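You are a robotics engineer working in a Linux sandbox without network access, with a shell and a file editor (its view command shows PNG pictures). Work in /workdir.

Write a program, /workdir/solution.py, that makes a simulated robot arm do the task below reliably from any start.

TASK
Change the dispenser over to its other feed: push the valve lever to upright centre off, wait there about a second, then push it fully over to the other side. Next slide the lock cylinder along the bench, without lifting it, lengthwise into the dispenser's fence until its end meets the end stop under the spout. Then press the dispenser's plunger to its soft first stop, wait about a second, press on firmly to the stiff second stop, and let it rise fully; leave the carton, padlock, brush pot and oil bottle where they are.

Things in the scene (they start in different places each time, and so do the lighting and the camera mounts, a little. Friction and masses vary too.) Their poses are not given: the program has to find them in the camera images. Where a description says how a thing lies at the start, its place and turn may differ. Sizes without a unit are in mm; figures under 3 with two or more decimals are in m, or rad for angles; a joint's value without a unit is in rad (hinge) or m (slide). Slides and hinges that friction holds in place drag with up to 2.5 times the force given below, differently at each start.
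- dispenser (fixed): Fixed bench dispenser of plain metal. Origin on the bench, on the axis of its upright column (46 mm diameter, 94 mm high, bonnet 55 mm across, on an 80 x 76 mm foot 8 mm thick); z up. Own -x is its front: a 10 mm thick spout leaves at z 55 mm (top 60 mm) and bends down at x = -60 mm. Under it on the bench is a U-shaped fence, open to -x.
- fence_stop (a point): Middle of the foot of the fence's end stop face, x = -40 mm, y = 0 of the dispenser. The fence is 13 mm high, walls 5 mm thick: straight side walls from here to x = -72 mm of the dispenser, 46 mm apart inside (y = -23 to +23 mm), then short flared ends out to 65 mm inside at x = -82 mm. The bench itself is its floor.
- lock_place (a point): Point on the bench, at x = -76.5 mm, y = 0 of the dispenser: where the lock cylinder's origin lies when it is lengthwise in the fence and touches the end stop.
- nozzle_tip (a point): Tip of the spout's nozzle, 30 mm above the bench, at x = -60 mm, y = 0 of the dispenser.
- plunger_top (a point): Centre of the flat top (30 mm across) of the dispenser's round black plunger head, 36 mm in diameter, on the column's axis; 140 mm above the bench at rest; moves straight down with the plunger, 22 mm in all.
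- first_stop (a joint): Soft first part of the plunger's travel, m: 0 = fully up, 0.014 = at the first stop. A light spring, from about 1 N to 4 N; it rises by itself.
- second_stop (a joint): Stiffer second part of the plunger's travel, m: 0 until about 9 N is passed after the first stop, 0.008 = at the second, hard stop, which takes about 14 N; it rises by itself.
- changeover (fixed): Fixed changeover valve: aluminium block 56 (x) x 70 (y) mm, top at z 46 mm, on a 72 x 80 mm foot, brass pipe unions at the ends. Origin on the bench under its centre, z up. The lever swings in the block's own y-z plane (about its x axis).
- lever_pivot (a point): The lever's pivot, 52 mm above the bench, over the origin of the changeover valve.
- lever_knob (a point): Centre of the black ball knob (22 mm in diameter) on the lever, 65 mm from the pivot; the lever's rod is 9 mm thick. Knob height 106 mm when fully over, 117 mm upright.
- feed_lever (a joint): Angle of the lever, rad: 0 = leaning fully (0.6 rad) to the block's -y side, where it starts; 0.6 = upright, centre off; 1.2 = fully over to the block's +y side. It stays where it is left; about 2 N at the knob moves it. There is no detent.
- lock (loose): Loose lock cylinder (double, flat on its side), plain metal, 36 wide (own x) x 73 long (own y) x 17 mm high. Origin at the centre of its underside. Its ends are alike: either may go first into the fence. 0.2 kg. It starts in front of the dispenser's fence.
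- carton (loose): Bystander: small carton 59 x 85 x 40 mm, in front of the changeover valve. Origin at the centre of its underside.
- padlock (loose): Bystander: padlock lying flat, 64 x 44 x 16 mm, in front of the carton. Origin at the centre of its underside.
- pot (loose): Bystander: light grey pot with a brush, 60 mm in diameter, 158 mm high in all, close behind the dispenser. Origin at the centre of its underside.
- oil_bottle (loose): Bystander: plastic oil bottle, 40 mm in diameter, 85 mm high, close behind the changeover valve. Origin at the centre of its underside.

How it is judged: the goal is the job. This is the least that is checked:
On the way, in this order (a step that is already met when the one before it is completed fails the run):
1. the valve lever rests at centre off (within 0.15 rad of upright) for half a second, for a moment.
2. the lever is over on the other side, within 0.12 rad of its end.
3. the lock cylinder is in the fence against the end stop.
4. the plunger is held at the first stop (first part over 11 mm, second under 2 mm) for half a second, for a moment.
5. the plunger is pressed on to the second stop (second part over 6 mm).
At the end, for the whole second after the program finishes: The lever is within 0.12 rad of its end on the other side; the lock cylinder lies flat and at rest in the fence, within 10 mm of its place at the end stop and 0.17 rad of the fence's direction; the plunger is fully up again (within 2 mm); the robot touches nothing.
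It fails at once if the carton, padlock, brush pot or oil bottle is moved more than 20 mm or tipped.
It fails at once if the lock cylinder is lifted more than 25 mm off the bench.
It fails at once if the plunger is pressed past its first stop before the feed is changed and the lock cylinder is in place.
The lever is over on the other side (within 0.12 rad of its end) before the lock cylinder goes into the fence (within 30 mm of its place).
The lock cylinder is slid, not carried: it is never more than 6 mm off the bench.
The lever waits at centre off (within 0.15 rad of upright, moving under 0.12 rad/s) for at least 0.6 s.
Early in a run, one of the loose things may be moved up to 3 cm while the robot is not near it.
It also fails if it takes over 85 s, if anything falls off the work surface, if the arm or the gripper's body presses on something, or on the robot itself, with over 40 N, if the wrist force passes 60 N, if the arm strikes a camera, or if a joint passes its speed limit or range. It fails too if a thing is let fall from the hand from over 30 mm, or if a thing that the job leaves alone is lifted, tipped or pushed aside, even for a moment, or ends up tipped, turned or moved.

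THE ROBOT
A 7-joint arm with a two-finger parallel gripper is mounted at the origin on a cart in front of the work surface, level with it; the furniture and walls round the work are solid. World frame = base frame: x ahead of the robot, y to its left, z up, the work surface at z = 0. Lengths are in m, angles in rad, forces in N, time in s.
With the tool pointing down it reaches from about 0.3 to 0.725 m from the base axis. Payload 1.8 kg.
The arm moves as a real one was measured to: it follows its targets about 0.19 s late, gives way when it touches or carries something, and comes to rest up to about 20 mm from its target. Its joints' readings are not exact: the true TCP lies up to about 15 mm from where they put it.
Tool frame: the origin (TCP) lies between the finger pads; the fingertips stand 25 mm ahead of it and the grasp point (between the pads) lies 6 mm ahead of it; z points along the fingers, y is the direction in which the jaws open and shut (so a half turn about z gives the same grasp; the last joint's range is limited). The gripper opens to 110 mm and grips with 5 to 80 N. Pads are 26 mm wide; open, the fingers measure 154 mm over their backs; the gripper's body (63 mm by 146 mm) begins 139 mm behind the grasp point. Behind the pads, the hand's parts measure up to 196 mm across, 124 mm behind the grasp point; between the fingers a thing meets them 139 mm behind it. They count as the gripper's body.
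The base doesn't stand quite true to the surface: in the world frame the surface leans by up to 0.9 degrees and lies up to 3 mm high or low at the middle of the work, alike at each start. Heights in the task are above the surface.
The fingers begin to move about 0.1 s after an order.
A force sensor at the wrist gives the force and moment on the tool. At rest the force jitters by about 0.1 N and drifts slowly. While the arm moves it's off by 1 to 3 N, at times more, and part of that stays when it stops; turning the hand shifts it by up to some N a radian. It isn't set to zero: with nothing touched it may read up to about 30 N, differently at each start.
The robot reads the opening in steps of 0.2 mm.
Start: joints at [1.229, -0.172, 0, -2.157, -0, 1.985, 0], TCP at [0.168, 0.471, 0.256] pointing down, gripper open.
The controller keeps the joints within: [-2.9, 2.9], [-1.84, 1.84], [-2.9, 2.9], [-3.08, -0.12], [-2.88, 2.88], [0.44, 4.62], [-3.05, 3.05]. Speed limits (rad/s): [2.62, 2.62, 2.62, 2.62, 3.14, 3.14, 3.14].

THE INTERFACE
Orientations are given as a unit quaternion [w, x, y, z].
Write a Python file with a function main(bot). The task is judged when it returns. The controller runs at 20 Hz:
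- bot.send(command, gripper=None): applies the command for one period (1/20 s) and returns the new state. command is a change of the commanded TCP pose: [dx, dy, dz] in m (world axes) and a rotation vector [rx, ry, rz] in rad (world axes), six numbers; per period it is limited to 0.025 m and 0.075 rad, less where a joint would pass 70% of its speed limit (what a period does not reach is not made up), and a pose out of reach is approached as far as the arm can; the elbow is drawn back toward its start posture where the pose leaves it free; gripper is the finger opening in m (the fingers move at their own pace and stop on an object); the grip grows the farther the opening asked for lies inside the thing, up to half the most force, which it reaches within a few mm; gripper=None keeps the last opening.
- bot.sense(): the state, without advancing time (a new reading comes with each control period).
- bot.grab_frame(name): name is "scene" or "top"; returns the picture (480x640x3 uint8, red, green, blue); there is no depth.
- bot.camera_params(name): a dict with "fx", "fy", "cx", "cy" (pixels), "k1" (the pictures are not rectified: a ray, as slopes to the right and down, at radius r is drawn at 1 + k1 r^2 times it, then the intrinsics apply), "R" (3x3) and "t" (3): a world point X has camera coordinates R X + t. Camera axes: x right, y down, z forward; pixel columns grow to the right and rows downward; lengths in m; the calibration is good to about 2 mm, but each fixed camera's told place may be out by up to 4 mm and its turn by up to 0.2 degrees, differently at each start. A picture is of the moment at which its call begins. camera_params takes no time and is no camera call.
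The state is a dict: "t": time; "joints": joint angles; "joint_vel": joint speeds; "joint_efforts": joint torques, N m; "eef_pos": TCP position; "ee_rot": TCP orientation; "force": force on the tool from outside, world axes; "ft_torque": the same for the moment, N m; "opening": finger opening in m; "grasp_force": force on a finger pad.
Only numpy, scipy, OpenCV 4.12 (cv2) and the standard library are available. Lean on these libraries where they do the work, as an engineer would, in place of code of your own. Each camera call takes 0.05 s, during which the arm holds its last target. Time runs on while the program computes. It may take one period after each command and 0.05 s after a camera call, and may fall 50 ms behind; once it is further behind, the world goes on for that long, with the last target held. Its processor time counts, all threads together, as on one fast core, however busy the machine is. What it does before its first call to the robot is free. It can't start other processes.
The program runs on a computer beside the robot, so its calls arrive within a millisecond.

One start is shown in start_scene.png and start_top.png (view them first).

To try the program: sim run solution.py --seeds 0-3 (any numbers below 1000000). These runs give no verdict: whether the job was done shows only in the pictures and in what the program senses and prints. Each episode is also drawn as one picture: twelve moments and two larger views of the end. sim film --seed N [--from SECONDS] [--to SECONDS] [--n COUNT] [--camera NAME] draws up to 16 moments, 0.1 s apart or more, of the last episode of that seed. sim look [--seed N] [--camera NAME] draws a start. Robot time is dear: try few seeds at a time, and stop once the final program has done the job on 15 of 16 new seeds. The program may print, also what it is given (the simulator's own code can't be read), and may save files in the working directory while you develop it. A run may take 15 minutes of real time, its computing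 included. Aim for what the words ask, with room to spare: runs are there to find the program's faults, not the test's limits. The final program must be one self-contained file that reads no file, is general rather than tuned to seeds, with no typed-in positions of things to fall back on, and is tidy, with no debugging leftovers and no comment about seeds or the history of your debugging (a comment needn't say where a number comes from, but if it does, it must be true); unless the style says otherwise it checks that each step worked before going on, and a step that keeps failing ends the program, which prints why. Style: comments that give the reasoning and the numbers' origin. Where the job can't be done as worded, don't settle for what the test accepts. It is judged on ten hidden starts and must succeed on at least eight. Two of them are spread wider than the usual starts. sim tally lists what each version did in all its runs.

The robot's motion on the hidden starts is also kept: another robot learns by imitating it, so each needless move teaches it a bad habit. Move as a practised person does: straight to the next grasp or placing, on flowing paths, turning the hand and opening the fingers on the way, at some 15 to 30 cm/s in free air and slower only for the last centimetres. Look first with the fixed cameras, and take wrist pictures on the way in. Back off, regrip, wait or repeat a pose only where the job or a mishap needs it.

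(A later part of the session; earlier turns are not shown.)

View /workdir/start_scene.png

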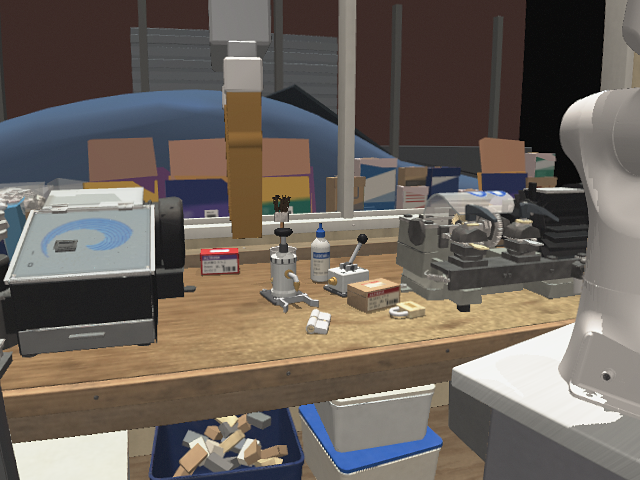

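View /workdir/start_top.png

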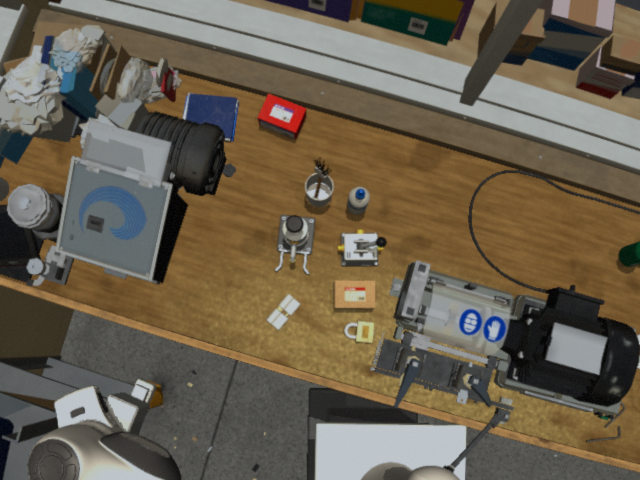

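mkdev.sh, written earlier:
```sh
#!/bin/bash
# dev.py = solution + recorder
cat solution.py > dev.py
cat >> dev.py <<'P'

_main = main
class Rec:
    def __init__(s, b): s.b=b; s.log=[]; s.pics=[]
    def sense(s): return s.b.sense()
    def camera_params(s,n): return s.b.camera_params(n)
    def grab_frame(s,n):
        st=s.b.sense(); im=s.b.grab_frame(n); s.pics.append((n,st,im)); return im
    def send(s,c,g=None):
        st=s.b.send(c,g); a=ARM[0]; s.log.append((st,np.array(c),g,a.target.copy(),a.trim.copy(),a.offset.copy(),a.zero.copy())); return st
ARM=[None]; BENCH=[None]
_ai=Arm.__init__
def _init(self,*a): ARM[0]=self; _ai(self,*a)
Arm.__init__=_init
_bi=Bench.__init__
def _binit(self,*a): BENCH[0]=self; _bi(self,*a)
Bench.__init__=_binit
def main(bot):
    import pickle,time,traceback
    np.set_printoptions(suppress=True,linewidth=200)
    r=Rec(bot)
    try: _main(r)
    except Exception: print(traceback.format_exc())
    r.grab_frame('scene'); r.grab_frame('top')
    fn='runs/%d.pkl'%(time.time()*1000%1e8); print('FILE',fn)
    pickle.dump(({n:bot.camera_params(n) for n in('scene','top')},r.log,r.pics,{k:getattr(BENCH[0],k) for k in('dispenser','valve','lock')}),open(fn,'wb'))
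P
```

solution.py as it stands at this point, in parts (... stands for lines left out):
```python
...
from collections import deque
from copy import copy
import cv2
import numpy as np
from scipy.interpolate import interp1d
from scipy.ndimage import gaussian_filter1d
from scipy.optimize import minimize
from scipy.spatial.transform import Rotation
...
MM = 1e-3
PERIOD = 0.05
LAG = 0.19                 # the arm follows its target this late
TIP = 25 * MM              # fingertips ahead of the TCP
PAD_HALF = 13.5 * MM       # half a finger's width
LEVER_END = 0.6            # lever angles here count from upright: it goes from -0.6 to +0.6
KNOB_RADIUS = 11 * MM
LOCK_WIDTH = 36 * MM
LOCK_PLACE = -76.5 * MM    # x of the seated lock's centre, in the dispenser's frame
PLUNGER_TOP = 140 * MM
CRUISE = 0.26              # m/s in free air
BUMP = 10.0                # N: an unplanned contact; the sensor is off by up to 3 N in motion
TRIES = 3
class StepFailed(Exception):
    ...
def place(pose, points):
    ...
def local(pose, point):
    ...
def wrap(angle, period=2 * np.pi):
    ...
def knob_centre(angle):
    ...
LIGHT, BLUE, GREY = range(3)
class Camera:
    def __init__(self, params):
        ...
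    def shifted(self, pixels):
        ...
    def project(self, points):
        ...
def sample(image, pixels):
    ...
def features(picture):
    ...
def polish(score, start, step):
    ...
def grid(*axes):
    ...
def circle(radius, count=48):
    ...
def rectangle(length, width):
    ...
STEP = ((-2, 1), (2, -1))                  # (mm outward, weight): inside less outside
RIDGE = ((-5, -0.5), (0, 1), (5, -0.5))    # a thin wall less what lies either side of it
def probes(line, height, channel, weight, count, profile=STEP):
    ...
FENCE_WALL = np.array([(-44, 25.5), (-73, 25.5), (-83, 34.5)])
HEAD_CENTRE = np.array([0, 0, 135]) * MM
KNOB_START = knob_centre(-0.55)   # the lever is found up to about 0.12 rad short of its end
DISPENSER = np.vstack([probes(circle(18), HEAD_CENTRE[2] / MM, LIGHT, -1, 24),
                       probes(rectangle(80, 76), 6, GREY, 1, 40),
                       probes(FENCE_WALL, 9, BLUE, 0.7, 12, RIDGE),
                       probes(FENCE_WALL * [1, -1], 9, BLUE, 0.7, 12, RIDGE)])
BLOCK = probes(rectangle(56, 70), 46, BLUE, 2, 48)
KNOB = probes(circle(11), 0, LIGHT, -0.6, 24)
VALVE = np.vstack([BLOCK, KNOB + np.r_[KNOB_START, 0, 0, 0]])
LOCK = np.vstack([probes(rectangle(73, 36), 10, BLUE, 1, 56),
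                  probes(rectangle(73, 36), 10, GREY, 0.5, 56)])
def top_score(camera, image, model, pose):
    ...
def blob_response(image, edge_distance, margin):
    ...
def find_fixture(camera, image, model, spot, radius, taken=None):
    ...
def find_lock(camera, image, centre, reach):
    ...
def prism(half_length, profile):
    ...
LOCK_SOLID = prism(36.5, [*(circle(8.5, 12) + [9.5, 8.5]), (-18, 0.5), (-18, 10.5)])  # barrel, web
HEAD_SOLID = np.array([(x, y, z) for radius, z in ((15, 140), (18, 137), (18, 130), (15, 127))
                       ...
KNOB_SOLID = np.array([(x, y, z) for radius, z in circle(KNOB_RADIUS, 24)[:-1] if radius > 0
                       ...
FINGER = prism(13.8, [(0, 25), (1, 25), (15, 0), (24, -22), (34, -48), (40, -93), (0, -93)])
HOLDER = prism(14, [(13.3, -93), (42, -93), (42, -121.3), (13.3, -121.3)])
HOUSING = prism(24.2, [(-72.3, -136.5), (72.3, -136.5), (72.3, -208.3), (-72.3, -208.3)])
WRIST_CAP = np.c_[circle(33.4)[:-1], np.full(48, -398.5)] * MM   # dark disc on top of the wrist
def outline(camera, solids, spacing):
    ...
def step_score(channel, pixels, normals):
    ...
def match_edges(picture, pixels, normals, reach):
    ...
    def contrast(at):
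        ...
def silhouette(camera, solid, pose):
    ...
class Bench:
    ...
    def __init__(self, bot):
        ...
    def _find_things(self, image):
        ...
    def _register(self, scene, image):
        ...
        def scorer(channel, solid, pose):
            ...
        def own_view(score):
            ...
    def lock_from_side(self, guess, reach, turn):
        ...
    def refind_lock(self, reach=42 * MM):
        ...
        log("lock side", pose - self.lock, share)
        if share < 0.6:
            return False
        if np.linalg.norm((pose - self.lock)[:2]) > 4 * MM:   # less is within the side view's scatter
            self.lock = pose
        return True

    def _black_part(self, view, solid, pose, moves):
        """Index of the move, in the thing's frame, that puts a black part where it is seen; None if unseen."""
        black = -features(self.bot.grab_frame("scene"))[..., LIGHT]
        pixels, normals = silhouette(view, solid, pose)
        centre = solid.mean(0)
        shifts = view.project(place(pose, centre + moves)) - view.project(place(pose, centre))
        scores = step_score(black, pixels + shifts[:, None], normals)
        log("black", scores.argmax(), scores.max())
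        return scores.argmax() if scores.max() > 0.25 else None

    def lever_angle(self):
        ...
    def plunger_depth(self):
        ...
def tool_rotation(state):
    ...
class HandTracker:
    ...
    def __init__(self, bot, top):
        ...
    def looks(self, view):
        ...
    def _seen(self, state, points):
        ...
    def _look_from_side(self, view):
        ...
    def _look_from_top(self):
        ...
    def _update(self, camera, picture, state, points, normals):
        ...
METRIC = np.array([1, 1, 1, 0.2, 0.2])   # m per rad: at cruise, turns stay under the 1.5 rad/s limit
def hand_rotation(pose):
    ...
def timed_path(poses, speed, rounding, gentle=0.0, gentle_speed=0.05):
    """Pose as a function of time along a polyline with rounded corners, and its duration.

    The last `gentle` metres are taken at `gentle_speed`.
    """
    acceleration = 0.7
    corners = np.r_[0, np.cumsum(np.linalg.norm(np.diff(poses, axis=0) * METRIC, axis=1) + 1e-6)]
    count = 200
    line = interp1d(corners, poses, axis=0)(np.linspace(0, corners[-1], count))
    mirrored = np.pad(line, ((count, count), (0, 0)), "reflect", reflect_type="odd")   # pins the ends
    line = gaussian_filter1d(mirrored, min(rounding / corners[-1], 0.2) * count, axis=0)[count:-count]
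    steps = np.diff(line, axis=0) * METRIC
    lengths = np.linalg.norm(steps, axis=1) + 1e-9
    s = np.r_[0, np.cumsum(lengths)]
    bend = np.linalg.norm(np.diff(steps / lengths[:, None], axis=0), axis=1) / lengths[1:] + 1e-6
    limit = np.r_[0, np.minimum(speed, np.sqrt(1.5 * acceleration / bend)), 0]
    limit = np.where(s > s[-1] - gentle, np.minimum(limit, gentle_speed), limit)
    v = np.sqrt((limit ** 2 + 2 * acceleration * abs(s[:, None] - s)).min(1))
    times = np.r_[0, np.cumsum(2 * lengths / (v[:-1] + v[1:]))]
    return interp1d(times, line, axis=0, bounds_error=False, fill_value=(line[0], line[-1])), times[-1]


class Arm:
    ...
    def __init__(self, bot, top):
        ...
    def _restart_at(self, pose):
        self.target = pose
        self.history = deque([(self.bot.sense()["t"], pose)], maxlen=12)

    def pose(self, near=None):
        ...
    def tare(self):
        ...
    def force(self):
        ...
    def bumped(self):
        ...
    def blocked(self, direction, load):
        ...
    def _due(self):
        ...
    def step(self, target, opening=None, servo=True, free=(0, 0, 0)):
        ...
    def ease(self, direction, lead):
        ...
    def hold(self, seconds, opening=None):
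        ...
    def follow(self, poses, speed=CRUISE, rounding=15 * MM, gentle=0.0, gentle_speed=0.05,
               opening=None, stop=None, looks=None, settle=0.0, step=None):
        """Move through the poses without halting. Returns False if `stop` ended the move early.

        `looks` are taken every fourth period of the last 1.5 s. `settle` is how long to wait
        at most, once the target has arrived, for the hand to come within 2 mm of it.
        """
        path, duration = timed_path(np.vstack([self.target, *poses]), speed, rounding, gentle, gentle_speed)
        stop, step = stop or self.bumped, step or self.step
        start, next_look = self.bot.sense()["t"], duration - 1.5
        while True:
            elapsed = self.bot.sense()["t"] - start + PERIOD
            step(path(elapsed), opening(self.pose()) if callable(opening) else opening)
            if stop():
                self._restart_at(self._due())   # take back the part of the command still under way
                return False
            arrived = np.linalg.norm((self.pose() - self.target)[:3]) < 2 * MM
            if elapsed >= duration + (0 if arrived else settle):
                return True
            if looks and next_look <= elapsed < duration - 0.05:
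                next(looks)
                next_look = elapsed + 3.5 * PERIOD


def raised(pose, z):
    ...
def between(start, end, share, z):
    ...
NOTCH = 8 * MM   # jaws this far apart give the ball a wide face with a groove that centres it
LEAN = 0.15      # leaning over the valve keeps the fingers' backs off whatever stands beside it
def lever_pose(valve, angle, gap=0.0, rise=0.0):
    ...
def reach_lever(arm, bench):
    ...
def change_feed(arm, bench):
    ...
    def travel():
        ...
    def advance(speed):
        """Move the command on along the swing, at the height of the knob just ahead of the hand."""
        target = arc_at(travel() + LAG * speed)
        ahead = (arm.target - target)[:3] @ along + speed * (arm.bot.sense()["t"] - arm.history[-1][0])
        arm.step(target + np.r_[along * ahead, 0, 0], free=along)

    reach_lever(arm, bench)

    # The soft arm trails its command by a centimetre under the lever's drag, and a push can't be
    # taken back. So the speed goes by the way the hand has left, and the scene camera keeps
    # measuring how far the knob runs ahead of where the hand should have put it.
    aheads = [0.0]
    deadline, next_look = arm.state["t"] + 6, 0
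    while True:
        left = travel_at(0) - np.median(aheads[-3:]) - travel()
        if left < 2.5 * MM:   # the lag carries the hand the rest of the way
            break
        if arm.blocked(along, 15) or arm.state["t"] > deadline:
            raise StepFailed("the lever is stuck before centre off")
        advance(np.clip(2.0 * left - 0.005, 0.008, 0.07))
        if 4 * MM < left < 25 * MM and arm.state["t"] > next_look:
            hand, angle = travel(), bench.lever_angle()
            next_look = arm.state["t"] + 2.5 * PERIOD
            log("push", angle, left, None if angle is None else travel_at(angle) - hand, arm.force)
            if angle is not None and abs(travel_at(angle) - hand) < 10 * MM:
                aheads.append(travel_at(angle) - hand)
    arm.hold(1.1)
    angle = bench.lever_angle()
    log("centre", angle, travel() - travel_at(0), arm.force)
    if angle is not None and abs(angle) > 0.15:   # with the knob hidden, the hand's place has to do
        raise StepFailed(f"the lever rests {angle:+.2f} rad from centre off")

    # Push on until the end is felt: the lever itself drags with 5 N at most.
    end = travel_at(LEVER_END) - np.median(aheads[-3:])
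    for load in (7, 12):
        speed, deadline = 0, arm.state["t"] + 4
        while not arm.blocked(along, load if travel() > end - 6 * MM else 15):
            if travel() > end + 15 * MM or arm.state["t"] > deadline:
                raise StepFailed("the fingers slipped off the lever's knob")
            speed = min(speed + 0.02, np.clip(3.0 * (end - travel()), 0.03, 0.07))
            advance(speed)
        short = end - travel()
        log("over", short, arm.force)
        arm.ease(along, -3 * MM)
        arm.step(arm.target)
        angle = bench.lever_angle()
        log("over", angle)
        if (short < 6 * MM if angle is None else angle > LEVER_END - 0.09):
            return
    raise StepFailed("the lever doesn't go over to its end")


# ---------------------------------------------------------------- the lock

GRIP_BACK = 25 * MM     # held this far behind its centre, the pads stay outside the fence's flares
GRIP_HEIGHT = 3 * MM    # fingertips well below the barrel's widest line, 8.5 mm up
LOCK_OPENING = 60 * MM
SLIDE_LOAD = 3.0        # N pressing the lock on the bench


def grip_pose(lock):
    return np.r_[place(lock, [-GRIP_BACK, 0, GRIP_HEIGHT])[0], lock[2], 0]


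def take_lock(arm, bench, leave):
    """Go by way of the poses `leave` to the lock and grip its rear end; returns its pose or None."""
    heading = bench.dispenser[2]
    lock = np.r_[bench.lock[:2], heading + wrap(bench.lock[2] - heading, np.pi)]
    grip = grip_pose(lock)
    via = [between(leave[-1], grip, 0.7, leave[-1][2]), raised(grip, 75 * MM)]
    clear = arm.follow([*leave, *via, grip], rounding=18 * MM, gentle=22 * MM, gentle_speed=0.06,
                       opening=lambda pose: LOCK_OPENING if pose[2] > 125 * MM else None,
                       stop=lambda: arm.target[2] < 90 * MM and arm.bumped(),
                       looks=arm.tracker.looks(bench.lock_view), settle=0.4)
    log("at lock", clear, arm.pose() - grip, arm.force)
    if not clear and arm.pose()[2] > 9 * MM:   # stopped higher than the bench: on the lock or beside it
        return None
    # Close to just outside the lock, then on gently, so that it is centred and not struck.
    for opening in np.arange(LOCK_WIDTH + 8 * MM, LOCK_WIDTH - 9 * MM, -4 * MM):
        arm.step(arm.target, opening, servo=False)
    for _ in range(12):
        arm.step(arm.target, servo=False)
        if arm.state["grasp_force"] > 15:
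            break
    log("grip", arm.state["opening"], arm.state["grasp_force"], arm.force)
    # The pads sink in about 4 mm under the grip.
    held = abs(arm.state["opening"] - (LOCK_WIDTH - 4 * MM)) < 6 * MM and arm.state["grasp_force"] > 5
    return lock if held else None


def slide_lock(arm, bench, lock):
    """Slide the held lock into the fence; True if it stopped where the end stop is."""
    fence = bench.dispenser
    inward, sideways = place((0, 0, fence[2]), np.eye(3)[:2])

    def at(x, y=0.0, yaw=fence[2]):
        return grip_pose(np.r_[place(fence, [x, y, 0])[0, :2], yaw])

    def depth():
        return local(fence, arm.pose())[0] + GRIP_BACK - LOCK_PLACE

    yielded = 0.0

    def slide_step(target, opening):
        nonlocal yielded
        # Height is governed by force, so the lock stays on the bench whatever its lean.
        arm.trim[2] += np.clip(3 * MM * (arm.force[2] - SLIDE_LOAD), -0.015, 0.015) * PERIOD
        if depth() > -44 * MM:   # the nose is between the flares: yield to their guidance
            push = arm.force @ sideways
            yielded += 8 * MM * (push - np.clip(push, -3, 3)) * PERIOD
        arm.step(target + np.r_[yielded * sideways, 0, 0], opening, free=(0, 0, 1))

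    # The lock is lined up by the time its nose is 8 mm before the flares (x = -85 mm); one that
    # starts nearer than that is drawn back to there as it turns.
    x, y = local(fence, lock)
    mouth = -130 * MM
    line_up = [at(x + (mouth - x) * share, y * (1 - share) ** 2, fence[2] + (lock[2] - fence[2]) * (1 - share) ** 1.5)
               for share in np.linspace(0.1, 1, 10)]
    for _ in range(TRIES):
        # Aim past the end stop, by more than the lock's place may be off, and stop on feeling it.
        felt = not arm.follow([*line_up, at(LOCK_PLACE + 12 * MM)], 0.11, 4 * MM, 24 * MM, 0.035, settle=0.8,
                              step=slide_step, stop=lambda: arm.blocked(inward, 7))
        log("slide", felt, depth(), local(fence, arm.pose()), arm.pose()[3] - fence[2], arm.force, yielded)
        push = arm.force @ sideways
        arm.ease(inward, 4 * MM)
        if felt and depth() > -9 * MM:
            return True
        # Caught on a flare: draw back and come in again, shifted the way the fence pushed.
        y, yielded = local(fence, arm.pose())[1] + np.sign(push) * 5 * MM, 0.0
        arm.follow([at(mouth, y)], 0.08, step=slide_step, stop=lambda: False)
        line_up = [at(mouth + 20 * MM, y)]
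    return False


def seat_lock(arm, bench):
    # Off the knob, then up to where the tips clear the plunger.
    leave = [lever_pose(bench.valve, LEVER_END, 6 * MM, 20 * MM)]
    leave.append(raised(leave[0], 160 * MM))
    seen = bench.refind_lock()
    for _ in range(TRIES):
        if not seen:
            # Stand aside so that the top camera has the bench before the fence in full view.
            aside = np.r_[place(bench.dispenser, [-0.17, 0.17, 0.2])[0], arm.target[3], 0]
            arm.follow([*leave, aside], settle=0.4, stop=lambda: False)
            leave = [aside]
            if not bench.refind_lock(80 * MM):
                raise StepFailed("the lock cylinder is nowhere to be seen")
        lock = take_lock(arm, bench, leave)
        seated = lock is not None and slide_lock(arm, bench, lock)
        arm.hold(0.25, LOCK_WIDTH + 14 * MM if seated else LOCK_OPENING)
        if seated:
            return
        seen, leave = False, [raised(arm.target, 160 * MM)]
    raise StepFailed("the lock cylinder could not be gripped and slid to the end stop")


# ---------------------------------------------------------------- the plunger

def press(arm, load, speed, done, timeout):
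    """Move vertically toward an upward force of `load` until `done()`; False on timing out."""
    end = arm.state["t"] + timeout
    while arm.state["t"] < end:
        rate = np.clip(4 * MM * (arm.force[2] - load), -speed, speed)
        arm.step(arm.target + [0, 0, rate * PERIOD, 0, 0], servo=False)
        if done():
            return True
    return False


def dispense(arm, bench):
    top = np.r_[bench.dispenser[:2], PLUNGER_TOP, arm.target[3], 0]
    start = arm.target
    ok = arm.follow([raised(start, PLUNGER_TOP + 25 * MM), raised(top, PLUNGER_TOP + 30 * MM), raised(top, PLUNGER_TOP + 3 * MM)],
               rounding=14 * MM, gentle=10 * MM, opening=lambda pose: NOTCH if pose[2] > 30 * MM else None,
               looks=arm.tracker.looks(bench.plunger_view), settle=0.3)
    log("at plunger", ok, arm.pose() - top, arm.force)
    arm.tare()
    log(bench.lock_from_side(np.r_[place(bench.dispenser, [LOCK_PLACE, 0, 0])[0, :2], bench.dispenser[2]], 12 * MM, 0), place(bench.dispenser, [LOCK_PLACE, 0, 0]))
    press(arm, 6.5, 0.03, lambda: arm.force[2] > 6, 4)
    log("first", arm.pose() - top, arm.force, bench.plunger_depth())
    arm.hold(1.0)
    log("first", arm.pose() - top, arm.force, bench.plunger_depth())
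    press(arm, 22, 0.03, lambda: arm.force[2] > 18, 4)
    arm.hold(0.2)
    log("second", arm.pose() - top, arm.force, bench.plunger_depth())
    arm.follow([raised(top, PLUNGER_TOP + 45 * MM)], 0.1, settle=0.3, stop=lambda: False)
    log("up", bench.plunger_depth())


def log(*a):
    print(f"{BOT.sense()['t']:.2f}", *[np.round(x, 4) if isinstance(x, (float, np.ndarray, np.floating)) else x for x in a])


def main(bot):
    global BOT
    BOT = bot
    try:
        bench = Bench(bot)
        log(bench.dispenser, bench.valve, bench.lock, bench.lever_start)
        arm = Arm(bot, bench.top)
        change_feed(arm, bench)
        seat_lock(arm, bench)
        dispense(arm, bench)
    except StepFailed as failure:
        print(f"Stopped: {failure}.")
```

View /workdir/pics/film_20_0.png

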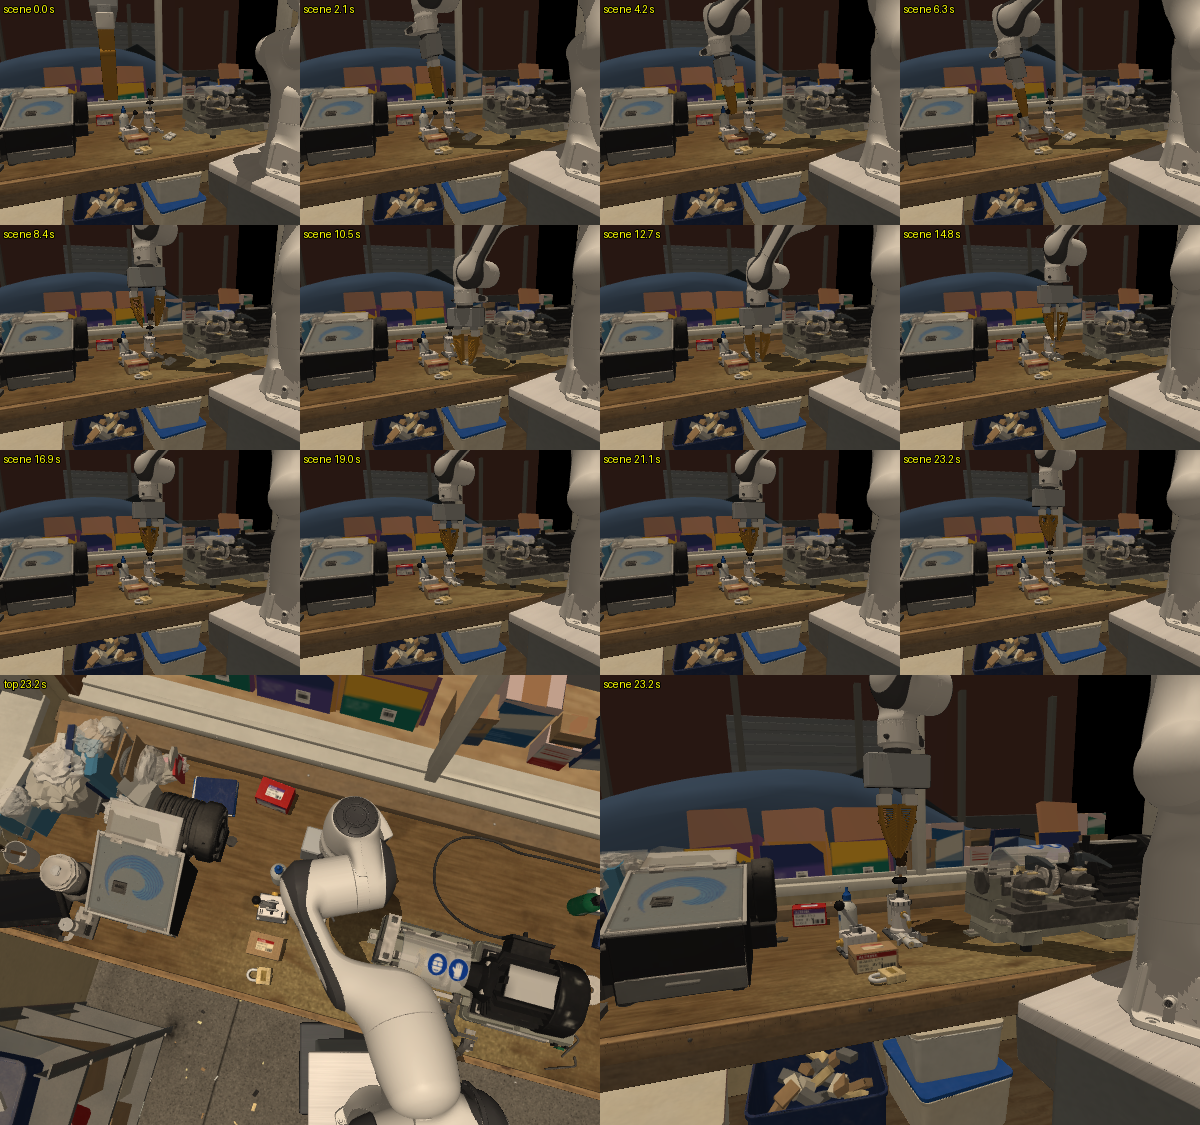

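```bash
cd /workdir; cat > e2.py <<'E'
exec(open('ed.py').read())
sect("        if servo:\n","    def hold",'''        due, before = self._due(), self.due
        self.due = due
        # Turning the hand shifts the force sensor's level axes by some N a radian: follow that.
        self.zero[:2] += min(1, abs(due[3] - before[3]) / 0.1) * self.force[:2]
        if servo:
            # 2 per second is a quarter of the gain at which the lag would make the loop swing. In
            # fast motion the error is mostly lag and says little about friction, so it is ignored.
            slow = 1 / (1 + (np.linalg.norm((self.target - due) * METRIC) / LAG / 0.09) ** 4)
            change = 2.0 * PERIOD * slow * (due - self.pose())
            change[:3] -= np.multiply(free, change[:3] @ free)
            change[4] = 0   # a degree or two of lean does no harm
            self.trim = np.clip(self.trim + change, -25 * MM / METRIC, 25 * MM / METRIC)

    def ease(self, direction, lead):
        """Take the load off a contact: cut the target's lead over the hand back to `lead`."""
        excess = max(0, (self.target - self.pose())[:3] @ direction - lead)
        self._restart_at(self.target - np.r_[excess * direction, 0, 0])

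''')
rep("        self.target = pose\n","        self.target = self.due = pose\n")
rep("self._restart_at(self._due())","self._restart_at(self.due)")
rep("    acceleration = 0.7\n","    acceleration = 0.6\n")
sect("    aheads = [0.0]","    # Push on until",'''    aheads = [0.0]

    def way_left(angle):
        return travel_at(angle) - np.median(aheads[-3:]) - travel()

    def look():
        hand, angle = travel(), bench.lever_angle()
        log("push", angle, None if angle is None else travel_at(angle) - hand, arm.force)
        if angle is not None and abs(travel_at(angle) - hand) < 10 * MM:
            aheads.append(travel_at(angle) - hand)
        return angle

    for _ in range(TRIES):
        deadline, next_look = arm.state["t"] + 5, 0
        while (left := way_left(0)) > 3 * MM:   # the lag carries the hand the rest of the way
            if arm.blocked(along, 15) or arm.state["t"] > deadline:
                raise StepFailed("the lever is stuck before centre off")
            advance(np.clip(2.0 * left - 0.005, 0.008, 0.07))
            if 5 * MM < left < 27 * MM and arm.state["t"] > next_look:
                look()
                next_look = arm.state["t"] + 1.5 * PERIOD
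        arm.hold(0.15)
        arm.ease(along, 4 * MM)   # under load the lever would creep on
        arm.hold(0.15)
        angle = look()
        if angle is None or angle > -0.1:   # with the knob hidden, the hand's place has to do
            break
        aheads += aheads[-1:]
    if angle is not None and abs(angle) > 0.15:
        raise StepFailed(f"the lever rests {angle:+.2f} rad from centre off")
    arm.hold(0.7)
    log("centre", angle, travel() - travel_at(0), arm.force)

''')
sect("    end = travel_at(LEVER_END)","        log(\"over\", short",'''    for load in (6.5, 12):
        speed, deadline = 0.02, arm.state["t"] + 4
        while not arm.blocked(along, load if way_left(LEVER_END) < 6 * MM else 15):
            if way_left(LEVER_END) < -15 * MM or arm.state["t"] > deadline:
                raise StepFailed("the fingers slipped off the lever's knob")
            speed = min(speed + 0.02, np.clip(3.0 * way_left(LEVER_END), 0.03, 0.07))
            advance(speed)
        short = way_left(LEVER_END)
''')
rep("arm.ease(along, -3 * MM)","arm.ease(along, 0)")
sect("# ---------------------------------------------------------------- the lock","def log(",'''# ---------------------------------------------------------------- the lock

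GRIP_BACK = 25 * MM     # held this far behind its centre, the pads stay outside the fence's flares
GRIP_HEIGHT = 3.5 * MM  # fingertips well below the barrel's widest line, 8.5 mm up
LOCK_OPENING = 62 * MM  # 13 mm to spare on either side, yet clear of the carton and the padlock
SLIDE_LOAD = 3.5        # N pressing the lock on the bench, more than the sensor's error in motion
TRANSIT = 160 * MM      # fingertips 20 mm over the plunger


def grip_pose(lock, hand_turn):
    """Hand pose on the rear end of a lock whose yaw points at its nose."""
    return np.r_[place(lock, [-GRIP_BACK, 0, GRIP_HEIGHT])[0], lock[2] + hand_turn, 0]


def plan_grip(arm, bench):
    """The lock's pose with its nose toward the fence, and the hand's turn on it: 0 or pi.

    The turn is the one the hand is nearer to, if the last joint (range 3.05 rad; about the
    hand's bearing from the base less its yaw) can follow it into the fence.
    """
    fence = bench.dispenser
    lock = np.r_[bench.lock[:2], fence[2] + wrap(bench.lock[2] - fence[2], np.pi)]
    in_range = all(np.arctan2(y, x) - yaw - np.pi > -2.8 for x, y, yaw in (lock, fence))
    return lock, np.pi if in_range and arm.target[3] > lock[2] + np.pi / 2 else 0.0


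def reach_lock(arm, bench, leave):
    """Go by way of the poses `leave` down round the lock; returns its grip plan, or None on a bump."""
    for _ in range(TRIES):
        lock, hand_turn = plan_grip(arm, bench)
        grip = grip_pose(lock, hand_turn)
        planned_for = bench.lock

        def looks():
            hand_looks = arm.tracker.looks(bench.lock_view)
            yield next(hand_looks)
            yield bench.recheck_lock()   # last chance to see it moved before the fingers hide it
            yield from hand_looks

        start = [arm.target, *leave][-1]
        via = [between(start, grip, 0.7, start[2]), raised(grip, min(start[2], 80 * MM))]
        clear = arm.follow([*leave, *via, grip], rounding=20 * MM, gentle=22 * MM, gentle_speed=0.06,
                           opening=lambda pose: LOCK_OPENING if pose[2] > 125 * MM else None,   # off the knob
                           stop=lambda: arm.bumped() or bench.lock is not planned_for,
                           looks=looks(), settle=0.35)
        log("at lock", clear, arm.pose() - grip, arm.force)
        if bench.lock is planned_for:
            # A touch that low is the bench itself, and the fingers are where they should be.
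            return (lock, hand_turn) if clear or arm.pose()[2] < 7 * MM else None
        leave = []
    return None


def close_on_lock(arm):
    """Grip the lock; True if it is between the pads."""
    # Run the fingers in to just outside it, then on gently, so that it is centred and not struck.
    for opening in np.arange(LOCK_WIDTH + 6 * MM, LOCK_WIDTH - 11 * MM, -4 * MM):
        arm.step(arm.target, opening)
    for _ in range(12):
        arm.step(arm.target, servo=False)
        if arm.state["grasp_force"] > 15:
            break
    log("grip", arm.state["opening"], arm.state["grasp_force"], arm.force, arm.pose() - arm.target)
    # Gripped, the lock reads about 4 mm less than its width.
    return abs(arm.state["opening"] - (LOCK_WIDTH - 4 * MM)) < 6 * MM and arm.state["grasp_force"] > 5


def slide_lock(arm, fence, lock, hand_turn):
    """Slide the held lock into the fence; True if it stopped where the end stop is."""
    inward, sideways = place((0, 0, fence[2]), np.eye(3)[:2])
    ceiling = arm.pose()[2] + 2.5 * MM   # the bench's lean makes 1.6 mm in 10 cm at most
    yielded = 0.0

    def at(x, y=0.0, turn=0.0):
        return grip_pose(np.r_[place(fence, [x, y, 0])[0, :2], fence[2] + turn], hand_turn)

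    def way_left():
        return LOCK_PLACE - GRIP_BACK - local(fence, arm.pose())[0]

    def slide_step(target, opening):
        nonlocal yielded
        # Height is governed by force, so the lock stays on the bench whatever its lean.
        lift = np.clip(2.5 * MM * (arm.force[2] - SLIDE_LOAD), -0.012, 0.012)
        arm.trim[2] += PERIOD * (lift if arm.pose()[2] < ceiling else min(lift, 0))
        if way_left() < 44 * MM:   # the nose is between the flares: yield to their guidance
            push = arm.force @ sideways
            yielded += PERIOD * 8 * MM * (push - np.clip(push, -3, 3))
        arm.step(target + np.r_[yielded * sideways, 0, 0], opening, way_left() > 10 * MM, free=(0, 0, 1))

    # The lock is lined up by the time its nose is 8 mm before the flares (x = -85 mm); one that
    # starts nearer than that is drawn back to there as it turns.
    x, y = local(fence, lock)
    mouth = -130 * MM
    line_up = [at(mouth + (x - mouth) * rest, y * rest ** 2, (lock[2] - fence[2]) * rest ** 1.5)
               for rest in np.linspace(0.9, 0, 10)]
    # The arm gives about 2.5 mm a newton, so the target has to go well past the end stop.
    beyond = LOCK_PLACE + 35 * MM
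    for _ in range(TRIES):
        felt = not arm.follow([*line_up, at(beyond)], 0.17, 5 * MM, beyond - mouth - 12 * MM, 0.055, settle=0.4,
                              step=slide_step, stop=lambda: arm.blocked(inward, 5.5 if way_left() < 3 * MM else 10))
        log("slide", felt, way_left(), local(fence, arm.pose()), arm.pose()[3] - fence[2], arm.force, yielded)
        push = arm.force @ sideways
        arm.ease(inward, 3 * MM)
        if felt and way_left() < 7 * MM:
            return True
        # Caught on a flare: draw back and come in again, shifted the way the fence pushed.
        y, yielded = local(fence, arm.pose())[1] + np.sign(push) * 5 * MM, 0.0
        arm.follow([at(mouth, y)], 0.08, step=slide_step, stop=lambda: False)
        line_up = [at(mouth + 20 * MM, y)]
    return False


def seat_lock(arm, bench):
    """From the lever's end, fetch the lock and leave it in the fence against the end stop."""
    off_knob = lever_pose(bench.valve, LEVER_END, 6 * MM, 20 * MM)
    leave = [off_knob, raised(off_knob, TRANSIT)]
    seen = bench.refind_lock()   # it may have been moved since the first look
    for _ in range(TRIES):
        if not seen:
            # Stand aside, to the left and toward the robot, to give the top camera a clear view.
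            aside = np.r_[bench.lock[:2] + [-0.06, 0.17], 0.2, arm.target[3], 0]
            arm.follow([*leave, aside], settle=0.4, stop=lambda: False)
            leave = []
            if not bench.refind_lock(80 * MM):
                raise StepFailed("the lock cylinder is nowhere to be seen")
        plan = reach_lock(arm, bench, leave)
        held = plan is not None and close_on_lock(arm)
        seated = held and slide_lock(arm, bench.dispenser, *plan)
        if plan is not None:
            arm.hold(0.2, LOCK_WIDTH + 14 * MM)
        if seated:
            return
        seen, leave = False, [raised(arm.target, TRANSIT)]
    raise StepFailed("the lock cylinder could not be gripped and slid to the end stop")


# ---------------------------------------------------------------- the plunger

DOWN = np.array([0.0, 0.0, -1.0])
FIRST_LOAD = 6.5    # N, midway between the soft spring's 4 N and the 9 N that start the stiff one
SECOND_LOAD = 18.0  # N, firmly over the 14 N of the second stop


def press(arm, load, top_speed):
    """Press down until the plunger stands still under `load`; False if it never does."""
    deadline = arm.state["t"] + 4
    while not arm.blocked(DOWN, load - 0.8):
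        if arm.state["t"] > deadline or arm.pose()[2] < PLUNGER_TOP - 35 * MM:
            return False
        speed = np.clip(6 * MM * (load + 0.5 - arm.force[2]), -top_speed, top_speed)
        arm.step(arm.target + np.r_[DOWN * speed * PERIOD, 0, 0], free=DOWN)
    return True


def dispense(arm, bench):
    """From the seated lock, press the plunger through both stops and let it rise."""
    top = np.r_[bench.dispenser[:2], PLUNGER_TOP, arm.target[3], 0]

    def looks():
        yield from arm.tracker.looks(bench.plunger_view)

    arm.follow([raised(arm.target, TRANSIT + 5 * MM), raised(top, TRANSIT + 12 * MM), raised(top, PLUNGER_TOP + 3 * MM)],
               0.24, 16 * MM, 14 * MM, 0.04, opening=lambda pose: NOTCH if pose[2] > 30 * MM else None,
               looks=looks())
    log("at plunger", arm.pose() - top, arm.force)
    arm.tare()
    ok = press(arm, FIRST_LOAD, 0.035)
    log("first", ok, arm.pose() - top, arm.force, bench.plunger_depth())
    arm.hold(0.9)
    log("first", arm.pose() - top, arm.force)
    ok = press(arm, SECOND_LOAD, 0.05)
    arm.hold(0.15)
    log("second", ok, arm.pose() - top, arm.force, bench.plunger_depth())
    arm.ease(DOWN, 12 * MM)
    arm.follow([raised(top, PLUNGER_TOP + 40 * MM)], 0.12, settle=0.2, stop=lambda: False, step=lambda pose, opening: arm.step(pose, opening, free=DOWN))
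    log("up", bench.plunger_depth())


''')
rep("    def _black_part",'''    def recheck_lock(self):
        """A quick look from the side; only if the lock isn't where it was is it searched for."""
        pose, share = self.lock_from_side(self.lock, 3 * MM, 0)
        log("recheck", pose - self.lock, share)
        if share < 0.6 or np.linalg.norm((pose - self.lock)[:2]) > 7 * MM:
            self.refind_lock()

    def _black_part''')
done()
E
python3 e2.py; ./mkdev.sh; sim run dev.py --seeds 1-4 | grep -v -e "hand " -e black
```

```text
seed 1: ran (33.87 s, 0.42 s of it while the program computed)
  peaks (forces smoothed over 0.04 s; joint_speed as a share of its limit): {'wrist_N': 10.4, 'joint_speed': 0.28}
  printed:
    0.47 [0.5853 0.1879 0.0523] [ 0.5706 -0.0031 -0.4915] [0.4349 0.1839 0.5612] -0.6
    4.82 push -0.31 0.0006 [-3.6551 -3.8591  3.1521]
    4.92 push -0.19 0.0004 [-2.749  -2.9479  2.7878]
    5.02 push -0.08 0.0009 [-2.8976 -3.114   2.4551]
    5.12 push -0.01 0.0007 [-2.638  -2.5896  2.1353]
    5.47 push 0.06 0.0007 [-1.1077 -1.1572  0.6331]
    6.17 centre 0.06 0.0033 [-1.8226 -2.2951  1.4236]
    7.17 over -0.0013 [-2.1857 -6.3949  3.0232]
    7.27 over 0.6
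    7.32 lock top [-0.0003  0.0001  0.002 ] 0.8622
    8.52 recheck [ 0.0005 -0.0002 -0.0158] 0.7969
    10.12 at lock True [-0.0044  0.0001 -0.002  -0.0024  0.012 ] [ 0.0835 -0.3568 -0.3389]
    10.47 grip 0.0287 18.0751 [-4.0223 -1.6427 14.2923] [ 0.0013  0.0007  0.0005 -0.0056  0.0043]
    13.27 slide False -0.0272 [-0.0743  0.0008] -0.0182 [-4.2033 -0.5992  6.3176] 0.0
    16.57 slide False -0.0281 [-0.0734  0.0008] -0.0131 [-4.6353 -0.8981  6.8035] 0.0
    19.87 slide False -0.0284 [-0.0731  0.0008] -0.0174 [-4.1328 -0.9522  6.6382] 0.0
    23.32 lock top [ 0.0125 -0.0064 -0.5421] 1.0153
    24.07 recheck [ 0.0011 -0.0001 -0.0167] 0.8835
    25.67 at lock True [-0.0043 -0.0014 -0.0017 -0.0048  0.0113] [ 0.5968 -0.1027 -0.1951]
    26.52 grip 0.0261 4.1609 [0.1213 0.2307 1.9815] [ 0.0037  0.0011  0.003  -0.0008 -0.0009]
    29.02 lock top [ 0.0063  0.0019 -0.0993] 1.0017
    29.77 recheck [ 0.0008 -0.     -0.0298] 0.845
    31.37 at lock True [-0.0044 -0.0026 -0.0016 -0.0046  0.009 ] [-0.2699  0.3107  0.0821]
    32.22 grip 0.0261 3.9763 [-0.8283 -0.0274  2.1311] [ 0.003   0.001   0.0025 -0.0001 -0.0013]
    Stopped: the lock cylinder could not be gripped and slid to the end stop.
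    FILE runs/20597214.pkl
seed 2: ran (19.61 s, 0.36 s of it while the program computed)
  peaks (forces smoothed over 0.04 s; joint_speed as a share of its limit): {'wrist_N': 19.8, 'joint_speed': 0.31}
  printed:
    0.46 [ 0.5773  0.1176 -0.2192] [ 0.5477  0.3526 -0.2046] [0.4198 0.1283 0.0798] -0.53
    3.81 push -0.39 -0.001 [-2.7944 -5.2555  2.568 ]
    3.91 push -0.31 -0.0007 [-2.5448 -5.4322  3.6759]
    4.01 push -0.24 -0.001 [-2.5855 -4.9532  3.4888]
    4.11 push -0.16 -0.0005 [-2.2435 -4.6356  3.355 ]
    4.21 push -0.1 -0.0011 [-3.455  -3.9346  3.7319]
    4.31 push -0.03 -0.0004 [-2.0422 -3.9339  3.2286]
    4.66 push 0.03 -0.0018 [-2.4485 -2.9522  3.2393]
    5.36 centre 0.03 0.0029 [-0.6427 -1.6578  1.6632]
    6.46 over -0.0031 [-2.6591 -6.0963  6.0562]
    6.56 over 0.62
    6.61 lock top [-0.0001  0.     -0.0006] 0.9068
    8.26 recheck [-0.     -0.0002 -0.0103] 0.8633
    9.86 at lock True [-0.0036 -0.0021 -0.0035 -0.      0.0106] [ 0.2189  0.5877 -0.2223]
    10.16 grip 0.0326 15.4626 [ 0.1536  0.7729 -0.8547] [ 0.0008  0.     -0.001   0.0008  0.0033]
    11.96 slide True -0.0008 [-0.1007 -0.0004] -0.0146 [-5.6614  1.4829  6.4382] 0.0
    14.06 at plunger [-0.0001 -0.0013  0.0033 -0.0048  0.0023] [ 1.1893 -0.1268 -0.2365]
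    15.26 first True [-0.0004 -0.0014 -0.0159 -0.0015  0.015 ] [-3.4934 -1.2299  7.6159] 0.014
    16.16 first [-0.0004 -0.0013 -0.016  -0.0023  0.0162] [-3.8161 -1.5641  8.5566]
    17.11 second True [-0.0002 -0.0011 -0.0249 -0.0017  0.0116] [-6.7005 -3.595  18.9085] 0.022
    18.21 up 0.0
    FILE runs/20591838.pkl
seed 3: ran (19.85 s, 0.15 s of it while the program computed)
  peaks (forces smoothed over 0.04 s; joint_speed as a share of its limit): {'wrist_N': 19.82, 'joint_speed': 0.43}
  printed:
    0.20 [ 0.5844  0.2003 -0.0663] [ 0.4984  0.0565 -0.3483] [0.4247 0.2119 0.083 ] -0.59
    4.25 push -0.37 -0.0023 [-2.211  -4.1819  1.0284]
    4.35 push -0.27 -0.0023 [-2.8356 -3.9284  2.6023]
    4.45 push -0.19 -0.0021 [-2.9683 -3.7386  2.5591]
    4.55 push -0.13 -0.0026 [-3.29   -3.3251  2.0726]
    4.65 push -0.06 -0.0017 [-2.6668 -3.3011  1.9901]
    5.05 push 0.03 -0.001 [-1.3822 -1.4217  0.2677]
    5.75 centre 0.03 0.0022 [ 0.0199 -0.5023 -0.0339]
    6.85 over -0.0021 [-2.9072 -6.5502  5.5316]
    6.95 over 0.62
    7.00 lock top [-0.0013  0.0084 -0.0096] 0.2181
    7.05 lock side [ 0.0003 -0.0004 -0.0205] 0.8921
    8.40 recheck [-0.0002 -0.0002 -0.0257] 0.762
    10.00 at lock True [-0.004  -0.0006 -0.002  -0.0097  0.0155] [-0.1088 -0.8027 -0.581 ]
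    10.35 grip 0.031 39.9736 [-0.2199 -0.9431 -0.1542] [-0.0002  0.0007  0.0001 -0.0096  0.0096]
    12.00 slide True 0.0003 [-0.1018  0.0024] -0.0112 [-6.2136  0.9526  5.8419] 0.0
    14.15 at plunger [ 0.0017 -0.0034  0.0014 -0.0039  0.002 ] [ 0.4149 -0.6035 -0.7365]
    15.40 first True [ 0.0018 -0.0018 -0.0157 -0.0005  0.0076] [-1.0771 -2.7929  7.6026] 0.0145
    16.30 first [ 0.0018 -0.0017 -0.0157 -0.0004  0.0076] [-0.5792 -3.1424  7.8014]
    17.30 second True [ 0.0018 -0.0014 -0.0247  0.0012 -0.0024] [-3.2655 -4.7458 19.4596] 0.0225
    18.40 up 0.0
    FILE runs/20542816.pkl
seed 4: ran (20.01 s, 0.56 s of it while the program computed)
  peaks (forces smoothed over 0.04 s; joint_speed as a share of its limit): {'wrist_N': 19.2, 'joint_speed': 0.33}
  printed:
    0.66 [ 0.6124  0.0505 -0.2247] [ 0.5626  0.1942 -0.5967] [0.4689 0.0825 0.2873] -0.55
    4.31 push -0.41 -0.0019 [-3.8103 -3.1369  2.8672]
    4.41 push -0.34 -0.0022 [-3.9236 -2.1061  3.3971]
    4.51 push -0.26 -0.002 [-3.4893 -2.1631  2.7254]
    4.61 push -0.17 -0.0013 [-3.1479 -1.2089  2.338 ]
    4.71 push -0.1 -0.0015 [-1.9498 -1.3911  2.3278]
    4.81 push -0.04 -0.0016 [-2.133  -1.4535  2.6316]
    5.16 push 0.05 -0.0014 [-2.0492 -0.3881  1.4538]
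    5.86 centre 0.05 0.0048 [-1.4788 -1.5102  1.8608]
    6.96 over -0.0015 [-3.0271 -6.1172  4.7429]
    7.06 over 0.61
    7.11 lock top [0.0002 0.0002 0.0004] 0.7645
    7.16 lock side [-0.0003  0.0002 -0.0163] 0.9804
    8.26 recheck [-0.0008  0.0006 -0.0045] 0.8905
    9.86 at lock True [-0.0044 -0.0007 -0.0021 -0.003   0.0137] [0.3199 0.0164 0.3889]
    10.21 grip 0.0305 39.89 [ 0.0967 -0.3902  0.7269] [ 0.0004  0.0003 -0.     -0.0031  0.0072]
    12.21 slide True -0.0007 [-0.1008 -0.0002] -0.0194 [-5.3237  1.5259  5.8173] 0.0
    14.36 at plunger [ 0.0015 -0.0008  0.0013 -0.0055  0.0012] [ 1.2262 -0.3108 -0.1252]
    15.61 first True [ 0.0009 -0.0007 -0.0164 -0.0014  0.0076] [-2.3764 -1.0536  7.7603] 0.014
    16.51 first [ 0.0008 -0.0006 -0.0165 -0.0021  0.0085] [-2.6405 -1.2336  8.5248]
    17.51 second True [ 0.001  -0.0004 -0.0254 -0.0013 -0.0005] [-5.1711 -2.1749 19.2077] 0.022
    18.61 up 0.0
    FILE runs/20561315.pkl
seed 1 drawn, picture: /workdir/pics/film_24_1.png
seed 2 drawn, picture: /workdir/pics/film_24_2.png
seed 3 drawn, picture: /workdir/pics/film_24_3.png
seed 4 drawn, picture: /workdir/pics/film_24_4.png
4 run
```

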